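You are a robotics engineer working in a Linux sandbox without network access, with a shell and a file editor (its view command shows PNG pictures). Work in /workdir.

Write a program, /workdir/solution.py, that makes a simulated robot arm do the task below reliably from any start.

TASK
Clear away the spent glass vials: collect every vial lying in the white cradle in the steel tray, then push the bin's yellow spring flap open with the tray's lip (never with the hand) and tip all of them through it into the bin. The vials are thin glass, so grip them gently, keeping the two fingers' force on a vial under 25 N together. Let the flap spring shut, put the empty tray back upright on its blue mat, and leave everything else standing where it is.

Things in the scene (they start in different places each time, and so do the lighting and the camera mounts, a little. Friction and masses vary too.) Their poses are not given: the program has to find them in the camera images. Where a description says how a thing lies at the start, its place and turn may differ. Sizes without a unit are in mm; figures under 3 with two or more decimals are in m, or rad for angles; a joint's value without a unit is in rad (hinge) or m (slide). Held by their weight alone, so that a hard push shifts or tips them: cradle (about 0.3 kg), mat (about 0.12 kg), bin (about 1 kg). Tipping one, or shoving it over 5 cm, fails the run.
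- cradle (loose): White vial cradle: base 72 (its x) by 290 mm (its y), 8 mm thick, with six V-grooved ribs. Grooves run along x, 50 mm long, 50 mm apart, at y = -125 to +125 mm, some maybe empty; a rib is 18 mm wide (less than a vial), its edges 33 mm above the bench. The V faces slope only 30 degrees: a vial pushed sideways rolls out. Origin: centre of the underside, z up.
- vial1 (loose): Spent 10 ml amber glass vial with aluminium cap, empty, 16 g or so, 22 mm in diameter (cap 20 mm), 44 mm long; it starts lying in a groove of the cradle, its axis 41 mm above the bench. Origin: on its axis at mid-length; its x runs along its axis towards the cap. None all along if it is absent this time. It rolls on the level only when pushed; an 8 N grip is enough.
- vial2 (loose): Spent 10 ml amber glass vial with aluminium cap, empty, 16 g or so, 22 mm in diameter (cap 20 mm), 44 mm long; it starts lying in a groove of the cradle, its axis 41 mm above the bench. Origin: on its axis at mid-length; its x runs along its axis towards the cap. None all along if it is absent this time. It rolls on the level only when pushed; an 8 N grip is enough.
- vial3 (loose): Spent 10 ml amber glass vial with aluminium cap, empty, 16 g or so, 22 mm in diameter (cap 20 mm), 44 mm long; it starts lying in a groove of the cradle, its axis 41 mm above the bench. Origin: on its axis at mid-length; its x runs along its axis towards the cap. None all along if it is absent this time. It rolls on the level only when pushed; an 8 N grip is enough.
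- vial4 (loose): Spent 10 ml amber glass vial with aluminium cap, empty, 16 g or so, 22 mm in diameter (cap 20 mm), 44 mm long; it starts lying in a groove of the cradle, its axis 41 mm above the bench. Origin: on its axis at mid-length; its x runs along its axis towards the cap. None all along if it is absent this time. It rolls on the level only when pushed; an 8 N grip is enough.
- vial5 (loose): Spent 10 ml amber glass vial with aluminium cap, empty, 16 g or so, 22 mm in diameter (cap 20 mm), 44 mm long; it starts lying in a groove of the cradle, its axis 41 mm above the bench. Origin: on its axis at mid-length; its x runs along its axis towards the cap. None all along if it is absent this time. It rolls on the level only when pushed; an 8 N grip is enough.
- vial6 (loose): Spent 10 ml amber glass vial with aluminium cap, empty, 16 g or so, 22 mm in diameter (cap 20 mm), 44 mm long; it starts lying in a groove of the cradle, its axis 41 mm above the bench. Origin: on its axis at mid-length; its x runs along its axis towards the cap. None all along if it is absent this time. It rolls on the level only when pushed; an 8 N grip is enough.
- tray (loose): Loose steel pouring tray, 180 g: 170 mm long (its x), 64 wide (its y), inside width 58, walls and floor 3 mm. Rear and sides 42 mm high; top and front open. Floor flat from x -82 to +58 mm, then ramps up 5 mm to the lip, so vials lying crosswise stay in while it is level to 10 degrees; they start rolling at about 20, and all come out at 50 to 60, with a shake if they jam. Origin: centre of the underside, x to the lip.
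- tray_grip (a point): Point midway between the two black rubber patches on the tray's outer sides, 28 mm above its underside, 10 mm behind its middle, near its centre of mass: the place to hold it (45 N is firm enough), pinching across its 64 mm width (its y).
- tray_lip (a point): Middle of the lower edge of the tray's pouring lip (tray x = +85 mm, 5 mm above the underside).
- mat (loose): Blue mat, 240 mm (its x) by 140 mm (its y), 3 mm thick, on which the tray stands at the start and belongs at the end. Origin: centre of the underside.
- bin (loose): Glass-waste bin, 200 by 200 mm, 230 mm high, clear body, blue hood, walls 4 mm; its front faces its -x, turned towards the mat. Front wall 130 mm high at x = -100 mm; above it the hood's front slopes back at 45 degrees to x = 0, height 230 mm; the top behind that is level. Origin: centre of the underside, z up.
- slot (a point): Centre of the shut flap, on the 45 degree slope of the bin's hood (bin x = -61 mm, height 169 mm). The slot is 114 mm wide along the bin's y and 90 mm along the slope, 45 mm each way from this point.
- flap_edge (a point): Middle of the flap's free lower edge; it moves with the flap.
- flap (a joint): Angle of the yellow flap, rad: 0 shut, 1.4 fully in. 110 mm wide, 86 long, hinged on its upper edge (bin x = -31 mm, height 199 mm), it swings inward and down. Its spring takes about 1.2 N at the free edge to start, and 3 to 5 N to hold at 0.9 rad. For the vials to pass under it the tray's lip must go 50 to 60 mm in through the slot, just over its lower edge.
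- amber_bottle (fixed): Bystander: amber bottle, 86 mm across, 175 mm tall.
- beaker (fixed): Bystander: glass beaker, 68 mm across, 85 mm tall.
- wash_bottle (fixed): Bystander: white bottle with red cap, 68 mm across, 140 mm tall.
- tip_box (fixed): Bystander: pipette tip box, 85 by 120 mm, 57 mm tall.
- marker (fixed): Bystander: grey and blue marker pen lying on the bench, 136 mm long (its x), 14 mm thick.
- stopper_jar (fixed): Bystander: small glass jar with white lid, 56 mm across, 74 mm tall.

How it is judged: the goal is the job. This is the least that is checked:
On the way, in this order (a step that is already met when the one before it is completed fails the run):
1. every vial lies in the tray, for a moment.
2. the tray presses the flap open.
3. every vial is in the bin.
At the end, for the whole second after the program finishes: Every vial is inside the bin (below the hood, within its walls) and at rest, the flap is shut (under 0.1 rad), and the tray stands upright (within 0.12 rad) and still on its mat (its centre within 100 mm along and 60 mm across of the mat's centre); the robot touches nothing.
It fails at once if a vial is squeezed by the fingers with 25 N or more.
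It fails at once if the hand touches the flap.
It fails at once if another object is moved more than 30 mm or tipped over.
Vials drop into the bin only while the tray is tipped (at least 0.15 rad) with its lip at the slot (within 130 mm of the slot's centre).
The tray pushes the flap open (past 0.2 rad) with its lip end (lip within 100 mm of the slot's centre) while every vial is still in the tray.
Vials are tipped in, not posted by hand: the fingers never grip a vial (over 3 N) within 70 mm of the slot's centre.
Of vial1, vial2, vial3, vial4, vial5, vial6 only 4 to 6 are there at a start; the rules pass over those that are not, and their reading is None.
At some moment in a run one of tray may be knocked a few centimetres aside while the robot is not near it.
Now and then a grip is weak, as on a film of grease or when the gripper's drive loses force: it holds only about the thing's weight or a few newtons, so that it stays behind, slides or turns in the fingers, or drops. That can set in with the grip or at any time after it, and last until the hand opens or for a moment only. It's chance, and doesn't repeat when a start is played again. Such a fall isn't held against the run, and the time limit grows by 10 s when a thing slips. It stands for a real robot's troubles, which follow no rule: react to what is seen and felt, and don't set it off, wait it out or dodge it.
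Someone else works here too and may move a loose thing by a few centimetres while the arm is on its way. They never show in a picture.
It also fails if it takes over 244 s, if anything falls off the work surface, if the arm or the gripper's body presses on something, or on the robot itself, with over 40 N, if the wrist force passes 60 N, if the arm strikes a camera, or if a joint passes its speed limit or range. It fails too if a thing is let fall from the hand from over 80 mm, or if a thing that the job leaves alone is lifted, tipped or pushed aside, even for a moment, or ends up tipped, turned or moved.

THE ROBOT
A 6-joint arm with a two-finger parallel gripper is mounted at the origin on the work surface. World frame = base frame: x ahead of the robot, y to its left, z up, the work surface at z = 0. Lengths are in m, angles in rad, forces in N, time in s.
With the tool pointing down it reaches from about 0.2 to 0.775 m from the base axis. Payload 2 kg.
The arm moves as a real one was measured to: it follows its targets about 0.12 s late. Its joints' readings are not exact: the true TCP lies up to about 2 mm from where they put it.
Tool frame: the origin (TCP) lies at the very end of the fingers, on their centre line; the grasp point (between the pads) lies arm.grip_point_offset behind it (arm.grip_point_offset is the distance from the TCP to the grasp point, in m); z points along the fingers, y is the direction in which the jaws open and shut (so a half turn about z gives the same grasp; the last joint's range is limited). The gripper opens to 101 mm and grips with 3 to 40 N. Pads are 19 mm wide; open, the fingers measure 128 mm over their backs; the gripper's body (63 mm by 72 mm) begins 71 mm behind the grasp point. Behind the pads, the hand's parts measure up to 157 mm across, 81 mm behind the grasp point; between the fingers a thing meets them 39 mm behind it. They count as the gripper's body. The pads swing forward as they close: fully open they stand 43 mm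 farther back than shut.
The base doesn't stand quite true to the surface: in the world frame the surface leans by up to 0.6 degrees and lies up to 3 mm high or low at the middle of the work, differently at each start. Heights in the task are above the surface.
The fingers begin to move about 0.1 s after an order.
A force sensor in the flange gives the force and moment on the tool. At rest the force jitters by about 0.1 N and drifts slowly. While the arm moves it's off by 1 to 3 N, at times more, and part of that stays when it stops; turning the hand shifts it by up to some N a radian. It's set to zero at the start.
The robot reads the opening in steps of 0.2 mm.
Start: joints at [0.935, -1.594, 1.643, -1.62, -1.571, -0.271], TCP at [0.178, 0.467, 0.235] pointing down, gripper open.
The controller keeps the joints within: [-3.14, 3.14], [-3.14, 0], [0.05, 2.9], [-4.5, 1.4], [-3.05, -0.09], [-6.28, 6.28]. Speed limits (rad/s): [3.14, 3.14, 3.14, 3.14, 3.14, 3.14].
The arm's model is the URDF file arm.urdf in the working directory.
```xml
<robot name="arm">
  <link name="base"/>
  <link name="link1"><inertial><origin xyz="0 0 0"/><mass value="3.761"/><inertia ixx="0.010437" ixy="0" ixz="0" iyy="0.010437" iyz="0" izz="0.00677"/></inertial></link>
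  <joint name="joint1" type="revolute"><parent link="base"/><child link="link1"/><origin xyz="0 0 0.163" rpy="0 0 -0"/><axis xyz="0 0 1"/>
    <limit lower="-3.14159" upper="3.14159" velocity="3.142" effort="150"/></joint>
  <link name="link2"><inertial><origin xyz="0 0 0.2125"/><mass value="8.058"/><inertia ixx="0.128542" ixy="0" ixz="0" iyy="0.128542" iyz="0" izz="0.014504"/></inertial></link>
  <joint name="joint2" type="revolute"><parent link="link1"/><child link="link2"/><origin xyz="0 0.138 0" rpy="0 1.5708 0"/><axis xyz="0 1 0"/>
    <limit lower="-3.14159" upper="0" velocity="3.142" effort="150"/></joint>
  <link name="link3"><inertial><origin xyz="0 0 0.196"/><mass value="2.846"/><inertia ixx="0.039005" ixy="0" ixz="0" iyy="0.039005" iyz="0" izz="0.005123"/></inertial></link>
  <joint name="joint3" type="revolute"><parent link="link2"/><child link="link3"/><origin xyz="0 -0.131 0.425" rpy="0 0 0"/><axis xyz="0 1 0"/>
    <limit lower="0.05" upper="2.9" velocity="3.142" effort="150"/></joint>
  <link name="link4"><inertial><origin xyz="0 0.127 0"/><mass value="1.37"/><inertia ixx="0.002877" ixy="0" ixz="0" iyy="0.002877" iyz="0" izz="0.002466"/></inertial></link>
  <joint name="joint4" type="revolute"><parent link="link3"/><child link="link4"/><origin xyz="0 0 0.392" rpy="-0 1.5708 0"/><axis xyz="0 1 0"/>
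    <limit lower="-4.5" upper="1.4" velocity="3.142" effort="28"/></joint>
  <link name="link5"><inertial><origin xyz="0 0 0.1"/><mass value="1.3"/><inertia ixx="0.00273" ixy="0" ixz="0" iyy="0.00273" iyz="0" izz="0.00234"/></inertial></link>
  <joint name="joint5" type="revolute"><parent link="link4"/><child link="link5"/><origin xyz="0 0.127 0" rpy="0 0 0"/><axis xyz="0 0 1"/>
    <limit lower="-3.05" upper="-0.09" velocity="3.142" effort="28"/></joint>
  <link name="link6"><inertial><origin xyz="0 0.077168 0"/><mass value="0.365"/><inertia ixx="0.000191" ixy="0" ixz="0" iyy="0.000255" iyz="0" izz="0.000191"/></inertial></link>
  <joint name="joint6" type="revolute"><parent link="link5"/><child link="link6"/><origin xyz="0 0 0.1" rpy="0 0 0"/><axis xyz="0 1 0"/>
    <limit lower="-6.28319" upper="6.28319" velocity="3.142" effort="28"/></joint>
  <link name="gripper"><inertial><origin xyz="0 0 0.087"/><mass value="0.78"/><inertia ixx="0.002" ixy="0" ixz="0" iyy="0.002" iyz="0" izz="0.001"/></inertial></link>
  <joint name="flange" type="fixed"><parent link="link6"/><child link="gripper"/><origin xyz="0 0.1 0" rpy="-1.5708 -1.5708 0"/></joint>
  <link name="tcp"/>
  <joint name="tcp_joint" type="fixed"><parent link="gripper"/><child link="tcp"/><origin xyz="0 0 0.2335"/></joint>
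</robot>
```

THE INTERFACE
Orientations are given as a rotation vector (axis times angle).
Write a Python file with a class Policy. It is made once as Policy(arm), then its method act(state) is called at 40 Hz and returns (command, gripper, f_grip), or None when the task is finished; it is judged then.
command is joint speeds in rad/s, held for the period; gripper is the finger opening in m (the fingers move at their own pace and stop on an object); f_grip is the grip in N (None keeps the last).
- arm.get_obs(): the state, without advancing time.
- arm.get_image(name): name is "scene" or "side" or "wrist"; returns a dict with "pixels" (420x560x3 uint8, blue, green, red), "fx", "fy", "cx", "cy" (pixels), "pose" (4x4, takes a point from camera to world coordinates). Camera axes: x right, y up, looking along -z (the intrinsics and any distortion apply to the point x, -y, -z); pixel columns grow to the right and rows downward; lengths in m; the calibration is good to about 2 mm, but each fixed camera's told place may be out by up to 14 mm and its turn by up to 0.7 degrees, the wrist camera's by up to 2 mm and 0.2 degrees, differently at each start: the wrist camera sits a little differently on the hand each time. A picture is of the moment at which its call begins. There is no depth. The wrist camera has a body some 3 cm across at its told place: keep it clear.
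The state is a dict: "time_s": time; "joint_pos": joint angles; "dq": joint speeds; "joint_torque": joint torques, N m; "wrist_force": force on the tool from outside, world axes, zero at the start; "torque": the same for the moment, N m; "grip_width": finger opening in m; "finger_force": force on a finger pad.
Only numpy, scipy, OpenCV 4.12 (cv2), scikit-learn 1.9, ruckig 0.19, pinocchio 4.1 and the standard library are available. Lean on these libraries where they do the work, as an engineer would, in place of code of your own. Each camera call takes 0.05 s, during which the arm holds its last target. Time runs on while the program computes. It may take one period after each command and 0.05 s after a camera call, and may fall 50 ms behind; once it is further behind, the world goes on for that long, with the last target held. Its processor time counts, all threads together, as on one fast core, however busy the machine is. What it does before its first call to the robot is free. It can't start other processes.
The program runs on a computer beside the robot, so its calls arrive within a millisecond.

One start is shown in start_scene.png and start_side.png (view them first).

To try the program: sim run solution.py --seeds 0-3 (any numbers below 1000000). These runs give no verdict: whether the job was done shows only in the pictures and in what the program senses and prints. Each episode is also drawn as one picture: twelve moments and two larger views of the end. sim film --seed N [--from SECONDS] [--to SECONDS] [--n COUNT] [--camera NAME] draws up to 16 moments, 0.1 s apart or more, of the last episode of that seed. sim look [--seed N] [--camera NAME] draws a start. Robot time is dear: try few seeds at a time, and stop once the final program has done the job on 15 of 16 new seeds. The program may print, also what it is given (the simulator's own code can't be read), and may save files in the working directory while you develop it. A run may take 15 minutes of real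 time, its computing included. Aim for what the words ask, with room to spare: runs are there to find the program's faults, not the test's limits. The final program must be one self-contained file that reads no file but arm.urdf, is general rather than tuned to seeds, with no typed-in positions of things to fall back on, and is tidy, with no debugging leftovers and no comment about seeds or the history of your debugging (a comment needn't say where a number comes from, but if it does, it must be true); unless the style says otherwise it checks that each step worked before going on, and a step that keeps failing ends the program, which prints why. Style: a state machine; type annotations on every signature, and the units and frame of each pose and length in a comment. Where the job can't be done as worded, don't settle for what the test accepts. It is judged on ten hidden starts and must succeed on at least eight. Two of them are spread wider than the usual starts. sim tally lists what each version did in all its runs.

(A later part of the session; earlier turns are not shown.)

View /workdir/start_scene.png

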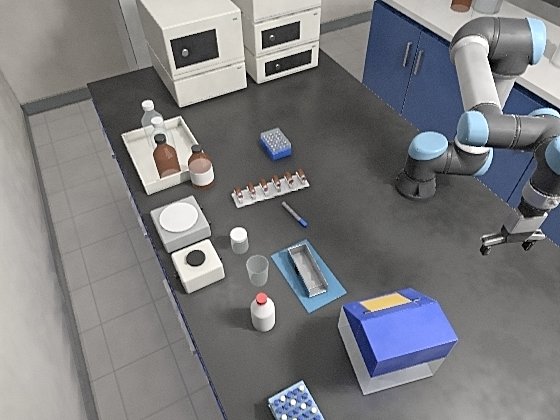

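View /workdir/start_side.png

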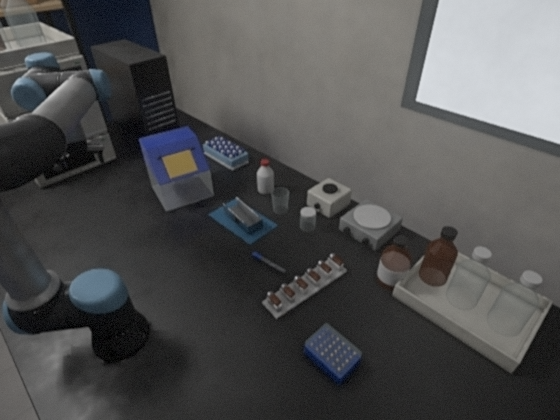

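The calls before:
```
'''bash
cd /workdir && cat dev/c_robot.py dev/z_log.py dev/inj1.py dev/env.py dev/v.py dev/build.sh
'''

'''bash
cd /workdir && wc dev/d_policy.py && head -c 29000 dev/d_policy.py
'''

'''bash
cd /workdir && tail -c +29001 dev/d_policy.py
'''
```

```text
# ------------------------------------------------------------------- robot

class StepFailed(Exception):
    """A step did not do what it should; the state machine decides how to go on."""


class Blocked(StepFailed):
    """The hand met an unexpected force and has stopped."""


def hand_pose(position: Sequence[float], yaw: float, lean: float = 0.0) -> Array:
    """TCP pose pointing down, its camera side heading at yaw, its body leaning that way (rad)."""
    return make_pose(position, yaw, lean, np.pi)


def pad_retreat(opening: float) -> float:
    """How far (m) the fingertips stand behind the TCP at an opening (m)."""
    shut = 0.003  # m, sideways offset of the swinging link when the fingers are shut
    return float(np.sqrt(FINGER_LINK ** 2 - shut ** 2) - np.sqrt(FINGER_LINK ** 2 - (shut + opening / 2) ** 2))


def hand_points(opening: float, camera: Array) -> Array:
    """Points (m, TCP frame) on the outside of the hand at an opening (m), and of its camera."""
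    tip, back = -pad_retreat(opening), opening / 2 + FINGER_THICKNESS
    sections = ((0.010, back, tip), (0.012, back, tip - 0.03), (0.016, back + 0.015, tip - 0.045),
                (0.036, 0.036, -0.086), (0.04, 0.04, -0.15), (0.045, 0.045, -0.23))  # half x, half y, z
    hand = [(i * x, j * y, z) for x, y, z in sections for i in (-1, 0, 1) for j in (-1, 1)]
    return np.vstack([hand, camera[:3, 3] + 0.018 * np.array(list(product((-1, 1), repeat=3)))])


def gap_to_bin(bin_pose: Array, points: Array) -> float:
    """Lower bound on the distance (m) from world points to the bin; negative inside it."""
    x, y, z = transform(inverse(bin_pose), points).T
    top = HOOD_FACE[0, 2]
    return float(np.max([np.abs(x) - BIN_HALF_WIDTH, np.abs(y) - BIN_HALF_WIDTH, z - top,
                         (z - x - top) / np.sqrt(2)], axis=0).min())


def gap_to_tray(tray: Array, points: Array) -> float:
    """Lower bound on the distance (m) from world points to the tray; negative inside it."""
    x, y, z = transform(inverse(tray), points).T
    return float(np.max([np.abs(x) - TRAY_SIZE[0] / 2, np.abs(y) - TRAY_SIZE[1] / 2, z - TRAY_HEIGHT], axis=0).min())


class Robot:
    """Straight-line motion with a force guard, the gripper and the cameras."""

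    MAX_JOINT_SPEED = 2.4  # rad/s
    JOINT_MARGIN = 0.03  # rad

    def __init__(self, arm: Any) -> None:
        self.model = pin.buildModelFromUrdf("arm.urdf")
        self.data = self.model.createData()
        self.tcp_frame = self.model.getFrameId("tcp")
        self.arm = arm
        self.state: dict[str, Any] = arm.get_obs()
        self.target = np.array(self.state["joint_pos"], float)  # rad, sum of all commands so far
        self.force = np.zeros(3)  # N, world, smoothed
        self.opening = FULL_OPENING  # m, ordered
        self.grip_force = VIAL_FORCE  # N, ordered
        self.watch: Optional[Callable[[], None]] = None  # called while moving; may raise StepFailed
        self.camera = inverse(self.tcp) @ self.look().pose  # wrist camera in the TCP frame

    def update(self, state: dict[str, Any]) -> None:
        self.state = state
        self.force += 0.5 * (np.asarray(state["wrist_force"]) - self.force)

    @property
    def tcp(self) -> Array:
        """Ordered TCP pose."""
        return self.forward(self.target)

    @property
    def width(self) -> float:
        """Measured finger opening (m)."""
        return float(self.state["grip_width"])

    @property
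    def squeeze(self) -> float:
        """Measured force on a finger pad, as a share of the ordered grip."""
        return float(self.state["finger_force"]) / self.grip_force

    def forward(self, joints: Array) -> Array:
        pin.framesForwardKinematics(self.model, self.data, joints)
        return self.data.oMf[self.tcp_frame].homogeneous.copy()

    def solve(self, pose: Array, joints: Array) -> Array:
        """Joint angles (rad) near the given ones that put the TCP at a pose."""
        for _ in range(20):
            now = self.forward(joints)
            error = np.r_[pose[:3, 3] - now[:3, 3], pin.log3(pose[:3, :3] @ now[:3, :3].T)]
            if np.abs(error).max() < 1e-5:
                if (np.all(joints > self.model.lowerPositionLimit + self.JOINT_MARGIN)
                        and np.all(joints < self.model.upperPositionLimit - self.JOINT_MARGIN)):
                    return joints
                break
            jacobian = pin.computeFrameJacobian(self.model, self.data, joints, self.tcp_frame,
                                                pin.LOCAL_WORLD_ALIGNED)
            joints = joints + np.linalg.solve(jacobian.T @ jacobian + 1e-6 * np.eye(6), jacobian.T @ error)
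        raise StepFailed(f"the hand cannot reach {np.round(pose[:3, 3], 3)}")

    def look(self, name: str = "wrist") -> View:
        return View(self.arm.get_image(name))

    def steady_look(self) -> Steps:
        """Wait for the arm to stand still; returns the wrist camera's view."""
        yield from self.settle()
        return self.look()

    def viewpoint(self, target: Array, distance: float, yaw: float, lean: float, elevation: float) -> Array:
        """TCP pose that shows a world point (m) at a distance (m), elevation (rad) above the picture's centre."""
        hand = hand_pose((0.0, 0.0, 0.0), yaw, lean)
        sight = distance * np.array([0.0, np.sin(elevation), -np.cos(elevation)])
        return shifted(hand, target - transform(hand @ self.camera, sight))

    def wait(self, duration: float) -> Steps:
        for _ in range(round(duration / PERIOD)):
            yield np.zeros(6)

    def settle(self) -> Steps:
        """Wait until the arm has caught up with its target."""
        yield from self.wait(0.15)
        for _ in range(round(0.5 / PERIOD)):
            if np.abs(self.state["dq"]).max() < 0.005:
                break
            yield np.zeros(6)

    def step_to(self, joints: Array) -> Steps:
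        """Order the joints to angles (rad), in one period if the speed limit allows."""
        count = 1 + int(np.abs(joints - self.target).max() / (self.MAX_JOINT_SPEED * PERIOD))
        step = (joints - self.target) / count
        for _ in range(count):
            self.target = self.target + step
            yield step / PERIOD

    def plan(self, path: Callable[[float], Array], duration: float) -> list[Array]:
        """Joint targets (rad), one per period, along TCP poses path(0) to path(1).

        duration (s) is the time at cruising speed; it is stretched if a joint would be too fast.
        """
        limits = InputParameter(1)
        limits.current_position, limits.target_position = [0.0], [1.0]
        limits.max_velocity, limits.max_acceleration, limits.max_jerk = (
            [factor / duration] for factor in (1, 4.5, 45))
        timing = Trajectory(1)
        Ruckig(1).calculate(limits, timing)
        joints = [self.target]
        for time in np.arange(PERIOD, timing.duration + PERIOD, PERIOD):
            joints.append(self.solve(path(timing.at_time(min(time, timing.duration))[0][0]), joints[-1]))
        excess = np.abs(np.diff(joints[1:], axis=0)).max() / (self.MAX_JOINT_SPEED * PERIOD)
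        if excess > 1 and duration > 10:
            raise StepFailed("the path runs through a singular arm posture")
        return joints[1:] if excess <= 1 else self.plan(path, duration * excess * 1.05)

    def follow(self, path: Callable[[float], Array], duration: float, guard: float) -> Steps:
        """Run along a path of TCP poses; raises Blocked if the wrist force changes by guard (N)."""
        baseline = self.force.copy()
        for joints in self.plan(path, duration):
            yield from self.step_to(joints)
            if np.linalg.norm(self.force - baseline) > guard:
                yield from self.step_to(np.array(self.state["joint_pos"], float))
                raise Blocked(f"the hand was blocked at {np.round(self.tcp[:3, 3], 3)}")
            if self.watch:
                self.watch()

    def move(self, goal: Array, speed: float = 0.4, turn_rate: float = 1.8, guard: float = 22.0,
             held: Array = np.eye(4)) -> Steps:
        """Take the frame `held` (a pose in the TCP frame) straight to a world pose, in m/s and rad/s."""
        start, release = self.tcp @ held, inverse(held)
        angles = pin.rpy.matrixToRpy(start[:3, :3])
        turn = np.array([wrap(angle) for angle in pin.rpy.matrixToRpy(goal[:3, :3]) - angles])
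        if abs(turn[2]) > 1.0 and abs(self.target[5] - turn[2]) > 4.0:  # keep the last joint off its stops
            turn[2] -= np.sign(turn[2]) * 2 * np.pi
        travel = goal[:3, 3] - start[:3, 3]

        def path(share: float) -> Array:
            return make_pose(start[:3, 3] + share * travel, *(angles + share * turn)[::-1]) @ release

        yield from self.follow(path, max(np.linalg.norm(travel) / speed, np.linalg.norm(turn) / turn_rate, 0.02), guard)

    def touch_down(self, goal: Array, speed: float, guard: float, held: Array = np.eye(4)) -> Steps:
        """Like move, but a contact ends it without failing; returns whether there was one."""
        try:
            yield from self.move(goal, speed, guard=guard, held=held)
        except Blocked:
            return True
        return False

    def travel(self, goal: Array, height: float) -> Steps:
        """Go to a TCP pose, crossing over at no less than a height (m)."""
        yield from self.rise(height)
        if goal[2, 3] < height:
            yield from self.move(at_height(goal, height))
        yield from self.move(goal)

    def rise(self, height: float, speed: float = 0.3) -> Steps:
        """Go straight up to a TCP height (m), unless already above it."""
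        if self.tcp[2, 3] < height - 0.002:
            yield from self.move(at_height(self.tcp, height), speed, guard=35.0)

    def grip(self, opening: float, force: float) -> Steps:
        """Order an opening (m) and force (N), and wait until the fingers have stopped."""
        self.opening, self.grip_force = opening, force
        yield from self.wait(0.15)
        for _ in range(20):
            before = self.width
            yield from self.wait(0.1)
            if abs(self.width - before) < 0.0003:
                break




# ---- development logging
import pickle as _pk, os as _os, inspect as _insp
np.set_printoptions(precision=4, suppress=True, linewidth=200)
_L = {'img': [], 'tr': [], 't': 0.0, 'log': []}
def _f(x):
    if isinstance(x, np.ndarray) and x.shape == (4, 4): return f"{x[:3,3]}@{np.degrees(yaw_of(x)):.1f}"
    if isinstance(x, (float, np.floating)): return f"{x:.4f}"
    if isinstance(x, tuple): return ' '.join(map(_f, x))
    return str(x)
def log(*a): _L['log'].append(f"{_L['t']:.1f} #{len(_L['img'])-1} " + _f(a))
def _lk(self, name='wrist'):
    im = self.arm.get_image(name); _L['img'].append(dict(im, name=name, t=_L['t'])); return View(im)
Robot.look = _lk
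_fe = fit_edges
def fit_edges(*a):
    r = _fe(*a); _L['sup'] = r[1]; return r
def _wrap(n):
    g = globals()[n]
    def h(*a):
        _L['sup'] = ''; r = g(*a)
        if n == 'track_tray':
            s = inverse(a[1]) @ r[0]; log(n, s[:3, 3], np.degrees(pin.rpy.matrixToRpy(s[:3, :3])).round(1), r[1])
        else: log(n, r, _L['sup'])
        return r
    globals()[n] = h
for _n in ('locate_mat', 'locate_bin', 'locate_tray', 'track_hood', 'track_tray', 'tray_load', 'triangulate', 'vial_offset', 'tray_is_empty', 'vial_in_heap'): _wrap(_n)
def _ws(n):
    g = getattr(Policy, n)
    def h(self):
        log('==', n); return (yield from g(self))
    setattr(Policy, n, h)
for _s in State:
    if hasattr(Policy, _s.name.lower()): _ws(_s.name.lower())
_cg = Policy.choose_grasp
def _c(self, v):
    g = _cg(self, v); log('grasp', v.place, np.degrees(v.yaw), 'up', v.upright, 'hem', v.hemmed_in, len(v.neighbours), '->', g.pose, g.width, np.degrees(g.slope)); return g
Policy.choose_grasp = _c
_rp = Policy.report
def _r(self, t): log('!!', t); _rp(self, t)
Policy.report = _r
_act = Policy.act
def _a(self, st):
    _L['t'] = st['time_s']; _L['tr'].append(dict(st, tcp=self.robot.tcp, op=self.robot.opening))
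    try: r = _act(self, st) if st['time_s'] < 242 else None
    except Exception:
        import traceback; print(traceback.format_exc()); r = None
    if r is None:
        self.robot.look('scene'); self.robot.look('side')
        k = f"{int(abs(_L['img'][0]['pose'][0,3])*1e8)%10000:04d}"; i = 0
        while _os.path.exists(f'/workdir/data/r_{k}{chr(97+i)}.pkl'): i += 1
        k += chr(97+i)
        _pk.dump(_L, open(f'/workdir/data/r_{k}.pkl', 'wb')); open(f'/workdir/data/r_{k}.txt', 'w').write('\n'.join(_L['log'])+'\n'); print('saved', k)
    return r
Policy.act = _a
# fault injection: let go of chosen vials part-way through the carry
_pv=Policy.place_vial; _n=[0]; _drop=[None]
def _p(self):
    _n[0]+=1
    d={1:0.05,3:0.45,5:0.75}.get(_n[0])
    if d is not None: _drop[0]=_L['t']+d
    return (yield from _pv(self))
Policy.place_vial=_p
_a2=Policy.act
def _a3(self,st):
    if _drop[0] and st['time_s']>=_drop[0]: self.robot.opening=0.032; _drop[0]=None
    return _a2(self,st)
Policy.act=_a3
import pickle,time,sys
sys.path.insert(0,'dev'); from show import montage
import dbg; from dbg import *
def d(p): return None if p is None else (p[:3,3],round(float(np.degrees(yaw_of(p))),2))
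def load(k): return pickle.load(open(f'data/r_{k}.pkl','rb'))
def draw(im,v,pose,pts,c=(0,0,255)):
    cv2.polylines(im,[np.int32(v.project(transform(pose,pts))*16)],True,c,1,cv2.LINE_AA,4)
import sys,pickle,cv2,numpy as np
sys.path.insert(0,'dev'); from show import montage
L=pickle.load(open(f'data/r_{sys.argv[1]}.pkl','rb'))
idx=[int(i) for i in sys.argv[2:]]
ims=[cv2.putText(L['img'][i]['pixels'].copy(),f"#{i} {L['img'][i]['t']:.1f}",(5,15),0,.5,(0,255,255)) for i in idx]
montage(ims,'m.png',3 if len(ims)>4 else 2,1 if len(ims)>4 else 1.5)
cd /workdir; cat dev/a_head.py dev/b_vision.py dev/c_robot.py dev/d_policy.py > solution.py; cat solution.py dev/z_log.py > dev/dbg.py
```

```text
  627  3659 32289 dev/d_policy.py
# ------------------------------------------------------------------ policy

class State(Enum):
    SURVEY = auto()
    PICK_VIAL = auto()
    PLACE_VIAL = auto()
    LOCATE_BIN = auto()
    GRASP_TRAY = auto()
    OPEN_FLAP = auto()
    POUR = auto()
    RETURN_TRAY = auto()
    VERIFY = auto()
    RECOVER = auto()
    DONE = auto()


MAX_FAILURES = 6  # of any one state
MAX_SURVEYS = 14
SURVEY_BEARINGS = np.radians((30, 0, -30))  # about the base axis
SURVEY_POSE = hand_pose((0.42, 0.0, 0.45), 0.0, -0.49)  # TCP at bearing 0, camera looking down
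CLEAR_HEIGHT = 0.27  # m, TCP height that clears the bin and all bystanders
CARRY_HEIGHT = 0.15  # m, height at which a carried thing clears the bystanders near the mat

# Lip positions at the slot: tilt (degrees), depth past the sill and gap above it (m, tray axes).
# Tipped, the tray's underside holds the light bin against the flap's push, so the gap is small.
# The sweep is brisk: vials that wait at a half-open flap climb it and jam.
READY = (-6.0, -0.030, 0.006)
PRESS = (-6.0, 0.035, 0.003)
POUR_SWEEP = (PRESS, (20.0, 0.030, 0.002), (41.0, 0.060, 0.002), (52.0, 0.060, 0.003))
POUR_TIME = 0.6  # s at cruising speed
SHALLOW = 0.018  # m, depth at which the tray can tip back while the flap still closes off its lip


@dataclass
class Vial:
    """A vial as measured for gripping."""

    place: Array  # m, world: the point on its axis to grip
    yaw: float = 0.0  # rad, of its axis if it lies, up to a half turn
    upright: bool = False
    hemmed_in: bool = False  # no room for the fingers at its sides
    neighbours: Array = field(default_factory=lambda: np.zeros((0, 3)))  # m, world: spots on other vials


@dataclass
class Grasp:
    """A way to grip a vial."""

    pose: Array  # TCP, world
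    width: float  # m, of the vial between the fingers
    opening: float  # m, for the approach
    slope: float  # rad, lean of the hand at which the held vial lies level


def lip_at_slot(tilt_degrees: float, depth: float, gap: float) -> Array:
    """Pose (bin frame) of the tray's lip, depth (m) past the sill and gap (m) above it."""
    return make_pose(SLOT_SILL, pitch=np.radians(tilt_degrees)) @ make_pose((depth, 0.0, gap))


def heading(start: Array, end: Array) -> float:
    """Direction (rad) from one world point (m) to another."""
    return float(np.arctan2(end[1] - start[1], end[0] - start[0]))


def within(pose: Array, size: Sequence[float], point: Array, grow: float = 0.0) -> bool:
    """Whether a world point (m) lies over a thing's footprint (m), grown by grow (m)."""
    x, y, _ = transform(inverse(pose), point)
    return bool(inside(x, y, size, grow))


def required(value: Any, failure: str) -> Any:
    if value is None:
        raise StepFailed(failure)
    return value


class Policy:
    """The state machine. Each state is a generator of joint speeds that returns the next state."""

    def __init__(self, arm: Any) -> None:
        self.robot = Robot(arm)
        self.mat: Optional[Array] = None  # poses, world
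        self.tray: Optional[Array] = None
        self.bin: Optional[Array] = None
        self.hood_bias = np.eye(4)  # bin pose relative to where the scene camera puts it
        self.bystanders: list[Array] = []  # per survey view, the amber pixels that are no vial
        self.cradled: list[Blob] = []  # the vials as first found
        self.loose: list[Blob] = []  # vials still to be collected
        self.grasp: Optional[Grasp] = None  # the latest on a vial
        self.held = np.eye(4)  # pose of the gripped tray in the TCP frame
        self.held_bias = np.eye(4)  # that pose relative to where the wrist camera puts it
        self.held_width: Optional[float] = None  # m, finger opening while something is held
        self.in_tray = 0
        self.poured = 0
        self.surveys = 0
        self.grips_blocked = 0  # in a row; each moves on to the next way of gripping
        self.floor_blocked = False  # the fingers found no room in the tray for this vial
        self.failures: Counter[State] = Counter()
        self.steps = self.run()

    def act(self, state: dict[str, Any]) -> Optional[tuple[Array, float, float]]:
        self.robot.update(state)
        speeds = next(self.steps, None)
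        return None if speeds is None else (speeds, self.robot.opening, self.robot.grip_force)

    def run(self) -> Steps:
        handlers = {
            State.SURVEY: self.survey, State.PICK_VIAL: self.pick_vial, State.PLACE_VIAL: self.place_vial,
            State.LOCATE_BIN: self.locate_bin, State.GRASP_TRAY: self.grasp_tray,
            State.OPEN_FLAP: self.open_flap, State.POUR: self.pour, State.RETURN_TRAY: self.return_tray,
            State.VERIFY: self.verify, State.RECOVER: self.recover,
        }
        state = State.SURVEY
        while state is not State.DONE:
            try:
                state = yield from handlers[state]()
            except StepFailed as failure:
                self.report(f"{state.name} failed: {failure}")
                self.failures[state] += 1
                if self.failures[state] >= MAX_FAILURES:
                    self.report(f"giving up, as {state.name} keeps failing")
                    return
                state = State.RECOVER
            self.robot.watch = None

    def report(self, text: str) -> None:
        print(f"[{self.robot.state['time_s']:5.1f} s] {text}")

    # ---- finding the things

    def support_height(self, point: Array) -> float:
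        """Height (m) of the mat or the bench under a world point (m)."""
        return self.mat[2, 3] + MAT_THICKNESS * within(self.mat, MAT_SIZE, point)

    def find_mat_and_bin(self, views: Sequence[View]) -> None:
        """Rough poses of the mat and of the bin, which faces it."""
        mat, score = spot_mat(views, SURVEY_POSE[:3, 3] * (1, 1, 0), 0.5)
        if score < 0.4:
            raise StepFailed("no mat in sight")
        for view in [self.robot.look("side"), self.robot.look("scene"), *views]:
            contour = flap_outline(view)
            if contour is not None:
                slot = view.on_plane(contour.mean(axis=0), SLOT_CENTRE[2])
                self.mat, self.bin = mat, make_pose(slot, heading(mat[:3, 3], slot)) @ make_pose(-SLOT_CENTRE)
                return
        raise StepFailed("no bin in sight")

    def find_tray(self, view: View, centre: Array, radius: float, yaws: Array) -> Optional[Array]:
        """Pose of the tray within a radius (m) of a centre (m, world), on the mat or on the bench."""
        tray = locate_tray(view, np.r_[centre[:2], self.support_height(centre)], radius, yaws)
        if tray is not None and abs(tray[2, 3] - self.support_height(tray[:3, 3])) > 0.001:
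            centre = np.r_[tray[:2, 3], self.support_height(tray[:3, 3])]
            return locate_tray(view, centre, 0.005, np.array([yaw_of(tray)]))
        return tray

    def refind_tray(self, view: View) -> None:
        """Update the tray's pose, allowing for a knock."""
        yaws = yaw_of(self.tray) + np.radians(np.arange(-36, 37, 3))
        self.tray = required(self.find_tray(view, self.tray[:3, 3], 0.06, yaws), "the tray is not where it was")

    def look_down_on(self, place: Array, yaw: float) -> Steps:
        """Returns a view from straight above a place (m, world), the hand clear of everything."""
        yield from self.robot.travel(self.robot.viewpoint(place, 0.46, yaw, -0.2, 0.215), CLEAR_HEIGHT)
        return (yield from self.robot.steady_look())

    def inspect_mat(self) -> Steps:
        """Measure the mat and the tray and count the vials in the tray."""
        view = yield from self.look_down_on(self.mat[:3, 3], nearest_half_turn(yaw_of(self.mat) + np.pi / 2, 0.0))
        mat = locate_mat(view, self.mat)
        if mat is not None or self.tray is None:
            self.mat = required(mat, "the mat's edges are not clear")
        yaws = np.radians(np.arange(0, 360, 3))
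        tray = self.find_tray(view, self.mat[:3, 3], 0.09, yaws)
        if tray is None and self.tray is not None:
            view = yield from self.look_down_on(self.tray[:3, 3], 0.0)
            tray = self.find_tray(view, self.tray[:3, 3], 0.14, yaws)
        self.tray = required(tray, "no upright tray in sight")
        self.in_tray, _ = tray_load(view, self.tray)

    def inspect_bin(self) -> Steps:
        """Measure the bin from close by, and tie the scene camera's view of it to that."""
        robot = self.robot
        slot = transform(self.bin, SLOT_CENTRE)
        yield from robot.travel(robot.viewpoint(slot, 0.29, yaw_of(self.bin) + np.pi, 0.26, 0.2), CLEAR_HEIGHT)
        yield from robot.wait(0.3)
        self.bin = required(locate_bin((yield from robot.steady_look()), self.bin), "no shut flap in sight")
        seen = track_hood(robot.look("scene"), self.bin)
        if seen is not None:
            self.hood_bias = inverse(seen) @ self.bin

    def follow_bin(self) -> None:
        """Update the bin's pose from the scene camera, if that can see it."""
        seen = track_hood(self.robot.look("scene"), self.bin @ inverse(self.hood_bias))
        if seen is not None:
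            self.bin = seen @ self.hood_bias

    def is_stowed(self, blob: Blob) -> bool:
        """Whether an amber patch lies in the tray or in the bin."""
        place = blob.at(self.mat[2, 3] + VIAL_RADIUS)
        return within(self.tray, TRAY_SIZE, place, -0.002) or within(self.bin, [2 * BIN_HALF_WIDTH] * 2, place)

    def list_loose_vials(self, views: Sequence[View]) -> None:
        """At first the patches shaped like a lying vial; later any amber that is not a bystander's."""
        if self.bystanders:
            blobs = [blob for view, ignore in zip(views, self.bystanders)
                     for blob in amber_blobs(view, 2 * VIAL_RADIUS, ignore) if blob.width > 0.009]
        else:
            blobs = [blob for view in views for blob in amber_blobs(view, GROOVE_HEIGHT) if blob.is_lying_vial]
        self.loose = []
        for blob in sorted(blobs, key=lambda blob: np.linalg.norm((blob.place - blob.view.origin)[:2])):
            known = nearest_blob(self.loose, blob.place, 0.03) is not None
            if reachable(blob.place, 0.02) and not known and not self.is_stowed(blob):
                self.loose.append(blob)
        self.loose.sort(key=lambda blob: -np.linalg.norm(blob.place))

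    def note_bystanders(self, views: Sequence[View]) -> None:
        """Remember, from the first survey, the amber that does not belong to a vial."""
        for view in views:
            mask = amber_mask(view)
            for place in (blob.place for blob in self.loose):
                radius = 0.04 * view.focal / (view.origin[2] - place[2])  # pixels
                cv2.circle(mask, tuple(int(value) for value in view.project(place)), int(radius), 0, -1)
            self.bystanders.append(cv2.dilate(mask, np.ones((11, 11))))

    # ---- measuring and gripping a vial

    def sight_vial(self, pose: Array, expected: Array, tolerance: float) -> Steps:
        """Returns the lying vial seen from a TCP pose within a tolerance (m) of a place (m, world)."""
        yield from self.robot.move(pose)
        blobs = amber_blobs((yield from self.robot.steady_look()), expected[2])
        return nearest_blob([blob for blob in blobs if blob.is_lying_vial], expected, tolerance)

    def measure_lying_vial(self, place: Array, yaw: float) -> Steps:
        """Returns the vial near a place (m, world), measured from two views set apart across its axis."""
        yaw = nearest_half_turn(yaw, heading(place, self.mat[:3, 3]))
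        across = make_pose(yaw=yaw)[:3, 1]
        aside = place - 0.06 * np.sign(across @ place) * across
        far = yield from self.sight_vial(at_height(hand_pose(aside, yaw), 0.2), place, 0.045)
        if far is None:
            return None
        over = hand_pose(far.place, nearest_half_turn(far.yaw, yaw))
        near = yield from self.sight_vial(at_height(over, 0.11), far.place, 0.02)
        place = triangulate(far, required(near, "the vial has moved"))
        height = place[2] - self.support_height(place)
        if not VIAL_RADIUS - 0.008 < height < GROOVE_HEIGHT + 0.012:
            raise StepFailed("the two views of the vial disagree")
        return Vial(place, near.yaw, hemmed_in=VIAL_RADIUS + 0.005 < height < VIAL_RADIUS + 0.013)

    def measure_stray_vial(self, place: Array) -> Steps:
        """Returns the vial near a place (m, world), which may stand, touch others or lie by the bin."""
        view = yield from self.look_down_on(place, heading(np.zeros(3), place))
        place = np.r_[place[:2], self.support_height(place) + VIAL_RADIUS]
        blobs = [blob for blob in amber_blobs(view, place[2]) if blob.width > 0.009 and not self.is_stowed(blob)]
        blob = nearest_blob(blobs, place, 0.04)
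        if blob is None:
            return None
        if blob.length < 0.030:
            vial = Vial(blob.at(place[2] + 0.025) - (0, 0, 0.010), upright=True)
        elif not blob.is_lying_vial:
            pose = vial_in_heap(blob)
            vial = Vial(pose[:3, 3], yaw_of(pose))
        elif gap_to_bin(self.bin, blob.place) < 0.12:
            vial = Vial(blob.place, blob.yaw)
        else:
            vial = yield from self.measure_lying_vial(blob.place, blob.yaw)
        if vial is not None:
            frame = make_pose(np.r_[vial.place[:2], place[2]], vial.yaw)
            spots = amber_points(view, frame, (0.06, 0.06))
            others = inside(spots[:, 0], spots[:, 1], GLASS_SIZE, 0.005) == 0
            vial.neighbours = transform(frame, spots[others])
        return vial

    def choose_grasp(self, vial: Vial) -> Grasp:
        """The most direct grip that keeps the hand off the bin, the tray and other vials."""
        across, ends = (2 * VIAL_RADIUS, VIAL_OPENING), (VIAL_LENGTH, 0.064)  # m: width and opening
        if vial.upright:
            yaw = heading(vial.place, self.mat[:3, 3])
            ways = [(yaw + turn, VIAL_LEAN, across) for turn in np.radians((0, 45, -45, 90, -90, 135, -135, 180))]
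        else:
            ways = [(nearest_half_turn(vial.yaw + turn, yaw_of(self.robot.tcp)), lean, size)
                    for lean in (0.0, -VIAL_LEAN, VIAL_LEAN) for turn, size in ((0.0, across), (np.pi / 2, ends))
                    if size is ends or not vial.hemmed_in]
        rated = []
        for yaw, lean, (width, opening) in ways:
            bite = VIAL_BITE - 0.01 * abs(lean)
            pose = hand_pose(vial.place, yaw, lean) @ make_pose((0.0, 0.0, bite + pad_retreat(width)))
            points = transform(pose, hand_points(opening, self.robot.camera))
            x, y, _ = transform(inverse(make_pose(vial.place, yaw)), vial.neighbours).T
            crowded = inside(x, y, (0.020, opening + 2 * FINGER_THICKNESS), 0.002).sum() > 5
            gap = min(gap_to_bin(self.bin, points) - 0.004, gap_to_tray(self.tray, points), 0.003) - 0.01 * crowded
            rated.append((gap, Grasp(pose, width, opening, lean - np.pi / 2 * vial.upright)))
        rated.sort(key=lambda entry: -entry[0])
        usable = [grasp for gap, grasp in rated if gap > 0] or [grasp for _, grasp in rated[:2]]
        return usable[self.grips_blocked % len(usable)]

    # ---- checks on the grip

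    def holding(self) -> bool:
        return self.held_width is not None and abs(self.robot.width - self.held_width) < 0.004

    def check_held(self) -> None:
        if not self.holding():
            raise StepFailed("the thing slipped out of the fingers")

    def check_firm(self) -> None:
        self.check_held()
        if self.robot.squeeze < 0.6:
            raise StepFailed("the grip has gone weak")

    def see_held_tray(self) -> Steps:
        """Returns a view, the held tray's pose in it, and whether it has kept its seat in the fingers."""
        view = yield from self.robot.steady_look()
        self.check_held()
        hand = view.pose @ inverse(self.robot.camera)
        expected = hand @ self.held @ inverse(self.held_bias)
        slides = (0, 2, 4)  # between the pads it can only slide in its x and z, and pitch

        def seated(pose: Array) -> bool:
            slide, turn = pose_gap(expected, pose)
            return slide < 0.004 and turn < np.radians(3)

        seen, support = track_tray(view, expected, slides, (2, 2))
        support += 0.04  # the benefit of the doubt
        seen, support = max((seen, support), track_tray(view, expected, slides, (8, 4, 2)), key=lambda fit: fit[1])
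        if support > 0.37 and seated(seen):
            return view, seen, True
        grip = make_pose(TRAY_GRIP)
        guesses = [expected @ grip @ make_pose((0.0, 0.0, sag), pitch=pitch) @ inverse(grip)
                   for sag in (0.0, -0.008) for pitch in np.radians(np.arange(-24, 25, 6))]
        seen, support = max((seen, support), *(track_tray(view, guess, slides, (8, 4, 2)) for guess in guesses),
                            key=lambda fit: fit[1])
        if support < 0.3:
            return view, expected, False
        self.held = inverse(hand) @ seen @ self.held_bias
        return view, seen, seated(seen)

    def check_tray_seated(self) -> Steps:
        _, _, seated = yield from self.see_held_tray()
        if not seated:
            raise StepFailed("the tray has shifted in the fingers")

    def close_on(self, width: float, force: float) -> Steps:
        """Close on a thing of a width (m) with a force (N) and check the grip."""
        yield from self.robot.settle()
        yield from self.robot.grip(width - 0.010, force)
        if abs(self.robot.width - width) > 0.004 or self.robot.squeeze < 0.6:
            raise StepFailed(f"poor grip: {self.robot.width * 1000:.0f} mm, {self.robot.squeeze:.0%} of the force")
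        self.held_width = self.robot.width

    def release(self, clearance: float) -> Steps:
        """Open the fingers by a clearance (m)."""
        self.held_width, self.robot.watch = None, None
        yield from self.robot.grip(min(self.robot.width + clearance, FULL_OPENING), self.robot.grip_force)

    # ---- moving the tray

    def move_lip(self, position: Sequence[float], speed: float, guard: float = 22.0) -> Steps:
        """Take the lip straight to a position at the slot, in m/s."""
        yield from self.robot.move(self.bin @ lip_at_slot(*position), speed, 1.2, guard,
                                   self.held @ make_pose(TRAY_LIP))

    def sweep_lip(self) -> Steps:
        """Tip the tray through the positions of the pouring sweep in one motion."""
        release = inverse(self.held @ make_pose(TRAY_LIP))
        table = np.array(POUR_SWEEP)

        def path(share: float) -> Array:
            tilt = table[0, 0] + share * (table[-1, 0] - table[0, 0])
            return self.bin @ lip_at_slot(*(np.interp(tilt, table[:, 0], column) for column in table.T)) @ release

        yield from self.robot.follow(path, POUR_TIME, 35.0)

    def tip_back(self) -> Steps:
        """Draw the tipped tray back along its length: right out if empty, else so that the vials roll back."""
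        tilt = np.degrees(pin.rpy.matrixToRpy((self.robot.tcp @ self.held)[:3, :3])[1])
        if tilt > 0 and self.in_tray:
            yield from self.move_lip((tilt, SHALLOW, 0.004), 0.12, 30.0)
            yield from self.move_lip((READY[0], SHALLOW, 0.007), 0.12, 30.0)
            yield from self.robot.wait(0.8)
        elif tilt > 0:
            yield from self.move_lip((tilt, -0.020, 0.004), 0.15, 30.0)

    def set_tray_down(self, place: Array, yaw: float) -> Steps:
        """Lower the tray onto a place (m, world) until it touches, and let go."""
        robot = self.robot
        self.tray = make_pose(np.r_[place[:2], self.support_height(place)], yaw)
        if (robot.tcp @ self.held)[2, 3] > self.tray[2, 3] + 0.03:
            yield from robot.touch_down(shifted(self.tray, (0, 0, 0.025)), 0.3, 12.0, self.held)
        yield from robot.touch_down(shifted(self.tray, (0, 0, 0.0005)), 0.035, 8.0, self.held)
        yield from robot.settle()
        yield from self.release(TRAY_OPENING - TRAY_SIZE[1])

    # ---- states

    def survey(self) -> Steps:
        """Look over the whole bench and decide what is left to do."""
        robot = self.robot
        yield from robot.rise(CLEAR_HEIGHT)
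        self.surveys += 1
        if self.surveys > MAX_SURVEYS:
            self.report("giving up, as the job makes no headway")
            return State.DONE
        robot.opening = FULL_OPENING
        views = []
        for bearing in SURVEY_BEARINGS:
            yield from robot.move(make_pose(yaw=bearing) @ SURVEY_POSE, 0.5)
            views.append((yield from robot.steady_look()))
        if self.mat is None:
            self.find_mat_and_bin(views)
        yield from self.inspect_mat()
        self.list_loose_vials(views)
        if not self.bystanders:
            if not self.loose:
                raise StepFailed("no vials in sight")
            self.note_bystanders(views)
            self.cradled = list(self.loose)
        self.report(f"{len(self.loose)} vials loose, {self.in_tray} in the tray, {self.poured} poured")

        on_mat = within(self.mat, MAT_SIZE, self.tray[:3, 3], -0.022)
        if self.loose:
            cramped = gap_to_bin(self.bin, transform(self.tray, rectangle(TRAY_SIZE))) < 0.04
            mat_free = not any(within(self.mat, MAT_SIZE, blob.place) for blob in self.loose)
            return State.GRASP_TRAY if cramped and mat_free and not on_mat else State.PICK_VIAL
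        if self.in_tray:
            return State.LOCATE_BIN
        return State.VERIFY if on_mat else State.GRASP_TRAY

    def pick_vial(self) -> Steps:
        """Measure the next vial, grip it and lift it."""
        robot = self.robot
        blob = self.loose.pop()
        robot.opening = VIAL_OPENING
        if blob.is_lying_vial and nearest_blob(self.cradled, blob.at(GROOVE_HEIGHT), 0.010):
            vial = yield from self.measure_lying_vial(blob.at(GROOVE_HEIGHT), blob.yaw)
        else:
            vial = yield from self.measure_stray_vial(blob.place)
        if vial is None:
            return State.PICK_VIAL if self.loose else State.SURVEY

        self.grasp = grasp = self.choose_grasp(vial)
        robot.opening = grasp.opening
        if robot.tcp[2, 3] > CARRY_HEIGHT:
            yield from robot.travel(shifted(grasp.pose, (0, 0, 0.06)), CLEAR_HEIGHT)
            yield from robot.move(shifted(grasp.pose, (0, 0, 0.035)), 0.08, guard=6.0)
        elif grasp.width < VIAL_LENGTH:
            seen = yield from self.sight_vial(shifted(grasp.pose, (0, 0, 0.035)), vial.place, 0.006)
            required(seen, "the vial has moved")
        else:
            yield from robot.move(shifted(grasp.pose, (0, 0, 0.035)), 0.2)
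        if (yield from robot.touch_down(grasp.pose, 0.035, 4.5)):
            short = robot.tcp[2, 3] - grasp.pose[2, 3]
            yield from robot.move(shifted(robot.tcp, (0, 0, 0.001 + pad_retreat(grasp.opening)
                                                      - pad_retreat(grasp.width))), 0.05)
            if short > 0.004:
                self.grips_blocked += 1
                raise StepFailed("the fingers met something beside the vial")
        yield from self.close_on(grasp.width, VIAL_FORCE)
        self.grips_blocked, self.floor_blocked = 0, False
        robot.watch = self.check_firm
        try:
            yield from robot.move(shifted(robot.tcp, (0, 0, 0.006)), 0.03)
        except StepFailed:
            robot.watch = None
            yield from robot.touch_down(grasp.pose, 0.03, 4.5)
            yield from self.release(grasp.opening - grasp.width)
            raise
        robot.watch = self.check_held
        yield from robot.rise(CARRY_HEIGHT if gap_to_bin(self.bin, vial.place) > 0.12 else CLEAR_HEIGHT, 0.25)
        return State.PLACE_VIAL

    def place_vial(self) -> Steps:
        """Lay the vial crosswise in the tray, rolling the earlier ones back with the finger."""
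        robot, grasp = self.robot, self.grasp
        robot.watch = self.check_held
        yaw = nearest_half_turn(yaw_of(self.tray) + np.pi / 2, 0.0)
        over = at_height(hand_pose(self.tray[:3, 3], yaw) @ make_pose((-0.045, 0.0, 0.0)), CARRY_HEIGHT)
        yield from robot.travel(over, max(CARRY_HEIGHT, robot.tcp[2, 3]))
        view = yield from robot.steady_look()
        self.refind_tray(view)
        count, front = tray_load(view, self.tray)

        by_ends = grasp.width == VIAL_LENGTH
        yaw = nearest_half_turn(yaw_of(self.tray) + np.pi / 2, yaw) + np.pi / 2 * by_ends
        lean = 0.0 if by_ends else float(np.clip(grasp.slope, -VIAL_LEAN, VIAL_LEAN))
        slope = 0.0 if by_ends else abs(grasp.slope - lean)
        middle = np.array([0.0, 0.0, -VIAL_BITE - pad_retreat(grasp.width)])  # m, of the vial, TCP frame
        if not by_ends and slope == 0:
            axis = view.pose @ inverse(robot.camera) @ make_pose(middle, pitch=lean, roll=np.pi)
            middle += make_pose(pitch=lean)[:3, 0] * vial_offset(view, axis)

        def above_floor(x: float, lift: float) -> Array:
            """TCP pose that holds the vial at x (m, tray frame), lift (m) above the floor."""
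            height = np.interp(x, *TRAY_FLOOR) + VIAL_RADIUS * np.cos(slope) + VIAL_LENGTH / 2 * np.sin(slope)
            return hand_pose(transform(self.tray, np.array([x, 0.0, height + lift])), yaw, lean) @ make_pose(-middle)

        room = FINGER_THICKNESS + VIAL_RADIUS + 0.0035
        rest = min(TRAY_REAR + 2 * VIAL_RADIUS * max(count, 1) + room, TRAY_FLOOR[0][0])
        entry = max(rest, front + room + 0.002)
        if by_ends or self.floor_blocked or entry > 0.105:
            # The fingers cannot go between the walls, so the vial is let go from the rim.
            x = float(np.clip(front + 0.014, -0.04, 0.045))
            yield from robot.move(above_floor(x, 0.055), 0.3)
            yield from robot.touch_down(above_floor(x, 0.038 if by_ends else 0.020), 0.03, 4.0)
        else:
            yield from robot.move(above_floor(entry, 0.046), 0.3)
            self.floor_blocked = True
            yield from robot.move(above_floor(entry, 0.009), 0.055, guard=5.0)
            yield from robot.touch_down(above_floor(entry, -0.001), 0.018, 2.5)
            lift = robot.tcp[2, 3] - above_floor(entry, 0.0)[2, 3] + 0.002
            yield from robot.move(above_floor(entry, lift), 0.05)
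            yield from robot.touch_down(above_floor(rest, lift), 0.05, 6.0)
        yield from robot.settle()
        yield from self.release(0.005)
        yield from robot.rise(CARRY_HEIGHT, 0.25)
        return State.PICK_VIAL if self.loose else State.SURVEY

    def locate_bin(self) -> Steps:
        yield from self.inspect_bin()
        return State.GRASP_TRAY

    def grasp_tray(self) -> Steps:
        """Grip the tray by its rubber patches and try the grip with a short lift."""
        robot = self.robot
        robot.opening = TRAY_OPENING
        over = robot.viewpoint(self.tray[:3, 3], 0.33, yaw_of(self.tray) + np.pi, 0.0, 0.13)
        hand = hand_points(TRAY_OPENING, robot.camera)
        if gap_to_bin(self.bin, transform(over, hand)) < 0.02:
            over = at_height(over, CLEAR_HEIGHT)
        yield from robot.travel(over, CLEAR_HEIGHT)
        self.refind_tray((yield from robot.steady_look()))

        # Where the bin leaves no room to lean, the tray is gripped upright and put right on the mat first.
        reach = make_pose((0.0, 0.0, robot.arm.grip_point_offset + pad_retreat(TRAY_SIZE[1]) - 0.001))
        grip = hand_pose(TRAY_GRIP, np.pi, TRAY_LEAN) @ reach  # TCP in the tray frame
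        can_lean = gap_to_bin(self.bin, transform(self.tray @ grip, hand)) > 0.015
        if not can_lean:
            grip = hand_pose(TRAY_GRIP, np.pi) @ reach
        yield from robot.move(shifted(self.tray @ grip, (0, 0, 0.045)), 0.25)
        yield from robot.move(self.tray @ grip, 0.05, guard=7.0)
        yield from self.close_on(TRAY_SIZE[1], TRAY_FORCE)
        self.held = inverse(grip)
        view = robot.look()
        gripped = view.pose @ inverse(robot.camera) @ self.held
        self.held_bias = inverse(track_tray(view, gripped, (0, 1, 2, 4, 5), (8, 4, 2))[0]) @ gripped
        robot.watch = self.check_firm
        yield from robot.move(shifted(self.tray, (0, 0, 0.012)), 0.05, held=self.held)
        yield from self.check_tray_seated()
        return State.OPEN_FLAP if can_lean and self.in_tray and not self.loose else State.RETURN_TRAY

    def open_flap(self) -> Steps:
        """Carry the tray to the slot, nose up, and press the flap in with the lip."""
        robot = self.robot
        robot.watch = self.check_firm
        ready = self.bin @ lip_at_slot(*READY) @ inverse(make_pose(TRAY_LIP))
        if abs(wrap(yaw_of(ready) - yaw_of(self.tray))) > np.pi / 4:
            ready = at_height(ready, CARRY_HEIGHT + 0.01)
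        raised = at_height(self.tray, ready[2, 3]) @ make_pose(pitch=np.radians(READY[0]))
        yield from robot.move(raised, 0.25, held=self.
```

```text
held)
        yield from robot.move(ready, 0.25, 1.5, held=self.held)
        yield from self.check_tray_seated()
        self.follow_bin()
        yield from self.move_lip(READY, 0.15)
        yield from self.move_lip(PRESS, 0.08, guard=10.0)
        yield from self.check_tray_seated()
        return State.POUR

    def pour(self) -> Steps:
        """Tip the vials under the flap; if they jam, roll them back and tip again."""
        robot = self.robot
        robot.watch = self.check_held
        for _ in range(3):
            self.follow_bin()
            yield from self.move_lip(PRESS, 0.05, guard=12.0)
            yield from self.sweep_lip()
            yield from robot.wait(0.6)
            view, tray, seated = yield from self.see_held_tray()
            self.follow_bin()
            if tray_is_empty(view, tray):
                self.poured, self.in_tray = self.poured + self.in_tray, 0
                return State.RETURN_TRAY
            if not seated:
                raise StepFailed("the tray has shifted in the fingers")
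            self.report("the vials have jammed; tipping again")
            yield from self.tip_back()
        raise StepFailed("the vials keep jamming")

    def return_tray(self) -> Steps:
        """Set the tray down in the middle of the mat, its lip towards the bin."""
        robot = self.robot
        robot.watch = self.check_held
        lip = transform(inverse(self.bin) @ robot.tcp @ self.held, np.array(TRAY_LIP))
        if lip[0] > -BIN_HALF_WIDTH - 0.01 and lip[2] > 0.05:
            yield from self.tip_back()
            yield from self.move_lip((READY[0], READY[1], 0.008), 0.15, 30.0)
        else:
            yield from robot.move(at_height(robot.tcp @ self.held, CARRY_HEIGHT), 0.25, held=self.held)
        place = self.mat[:3, 3]
        yaw = nearest_half_turn(yaw_of(self.mat), heading(place, self.bin[:3, 3]))
        over = at_height(make_pose(place, yaw, np.radians(READY[0])), (robot.tcp @ self.held)[2, 3])
        yield from robot.move(over, 0.25, 1.5, held=self.held)
        yield from self.set_tray_down(place, yaw)
        return State.SURVEY

    def verify(self) -> Steps:
        """No vial is left about and the empty tray is on its mat; the flap must be shut, too."""
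        yield from self.inspect_bin()
        self.report(f"finished: {self.poured} vials poured of {len(self.cradled)} found; flap shut, tray on its mat")
        return State.DONE

    def recover(self) -> Steps:
        """After a failed step: put down whatever is held, then start again from a survey."""
        robot = self.robot
        has_tray = self.held_width is not None and self.held_width > 0.055
        tray = robot.tcp @ self.held
        if has_tray and self.holding():
            if tray[2, 3] > 0.03 and not within(self.mat, MAT_SIZE, tray[:3, 3], -0.03):
                return State.RETURN_TRAY
            yield from self.set_tray_down(tray[:3, 3], yaw_of(tray))
        elif self.holding():
            robot.watch = self.check_held
            yield from self.inspect_mat()
            return State.PLACE_VIAL
        else:
            if has_tray:
                self.tray = make_pose(np.r_[tray[:2, 3], self.mat[2, 3]], yaw_of(tray))
            yield from self.release(0.012)
        return State.SURVEY
```

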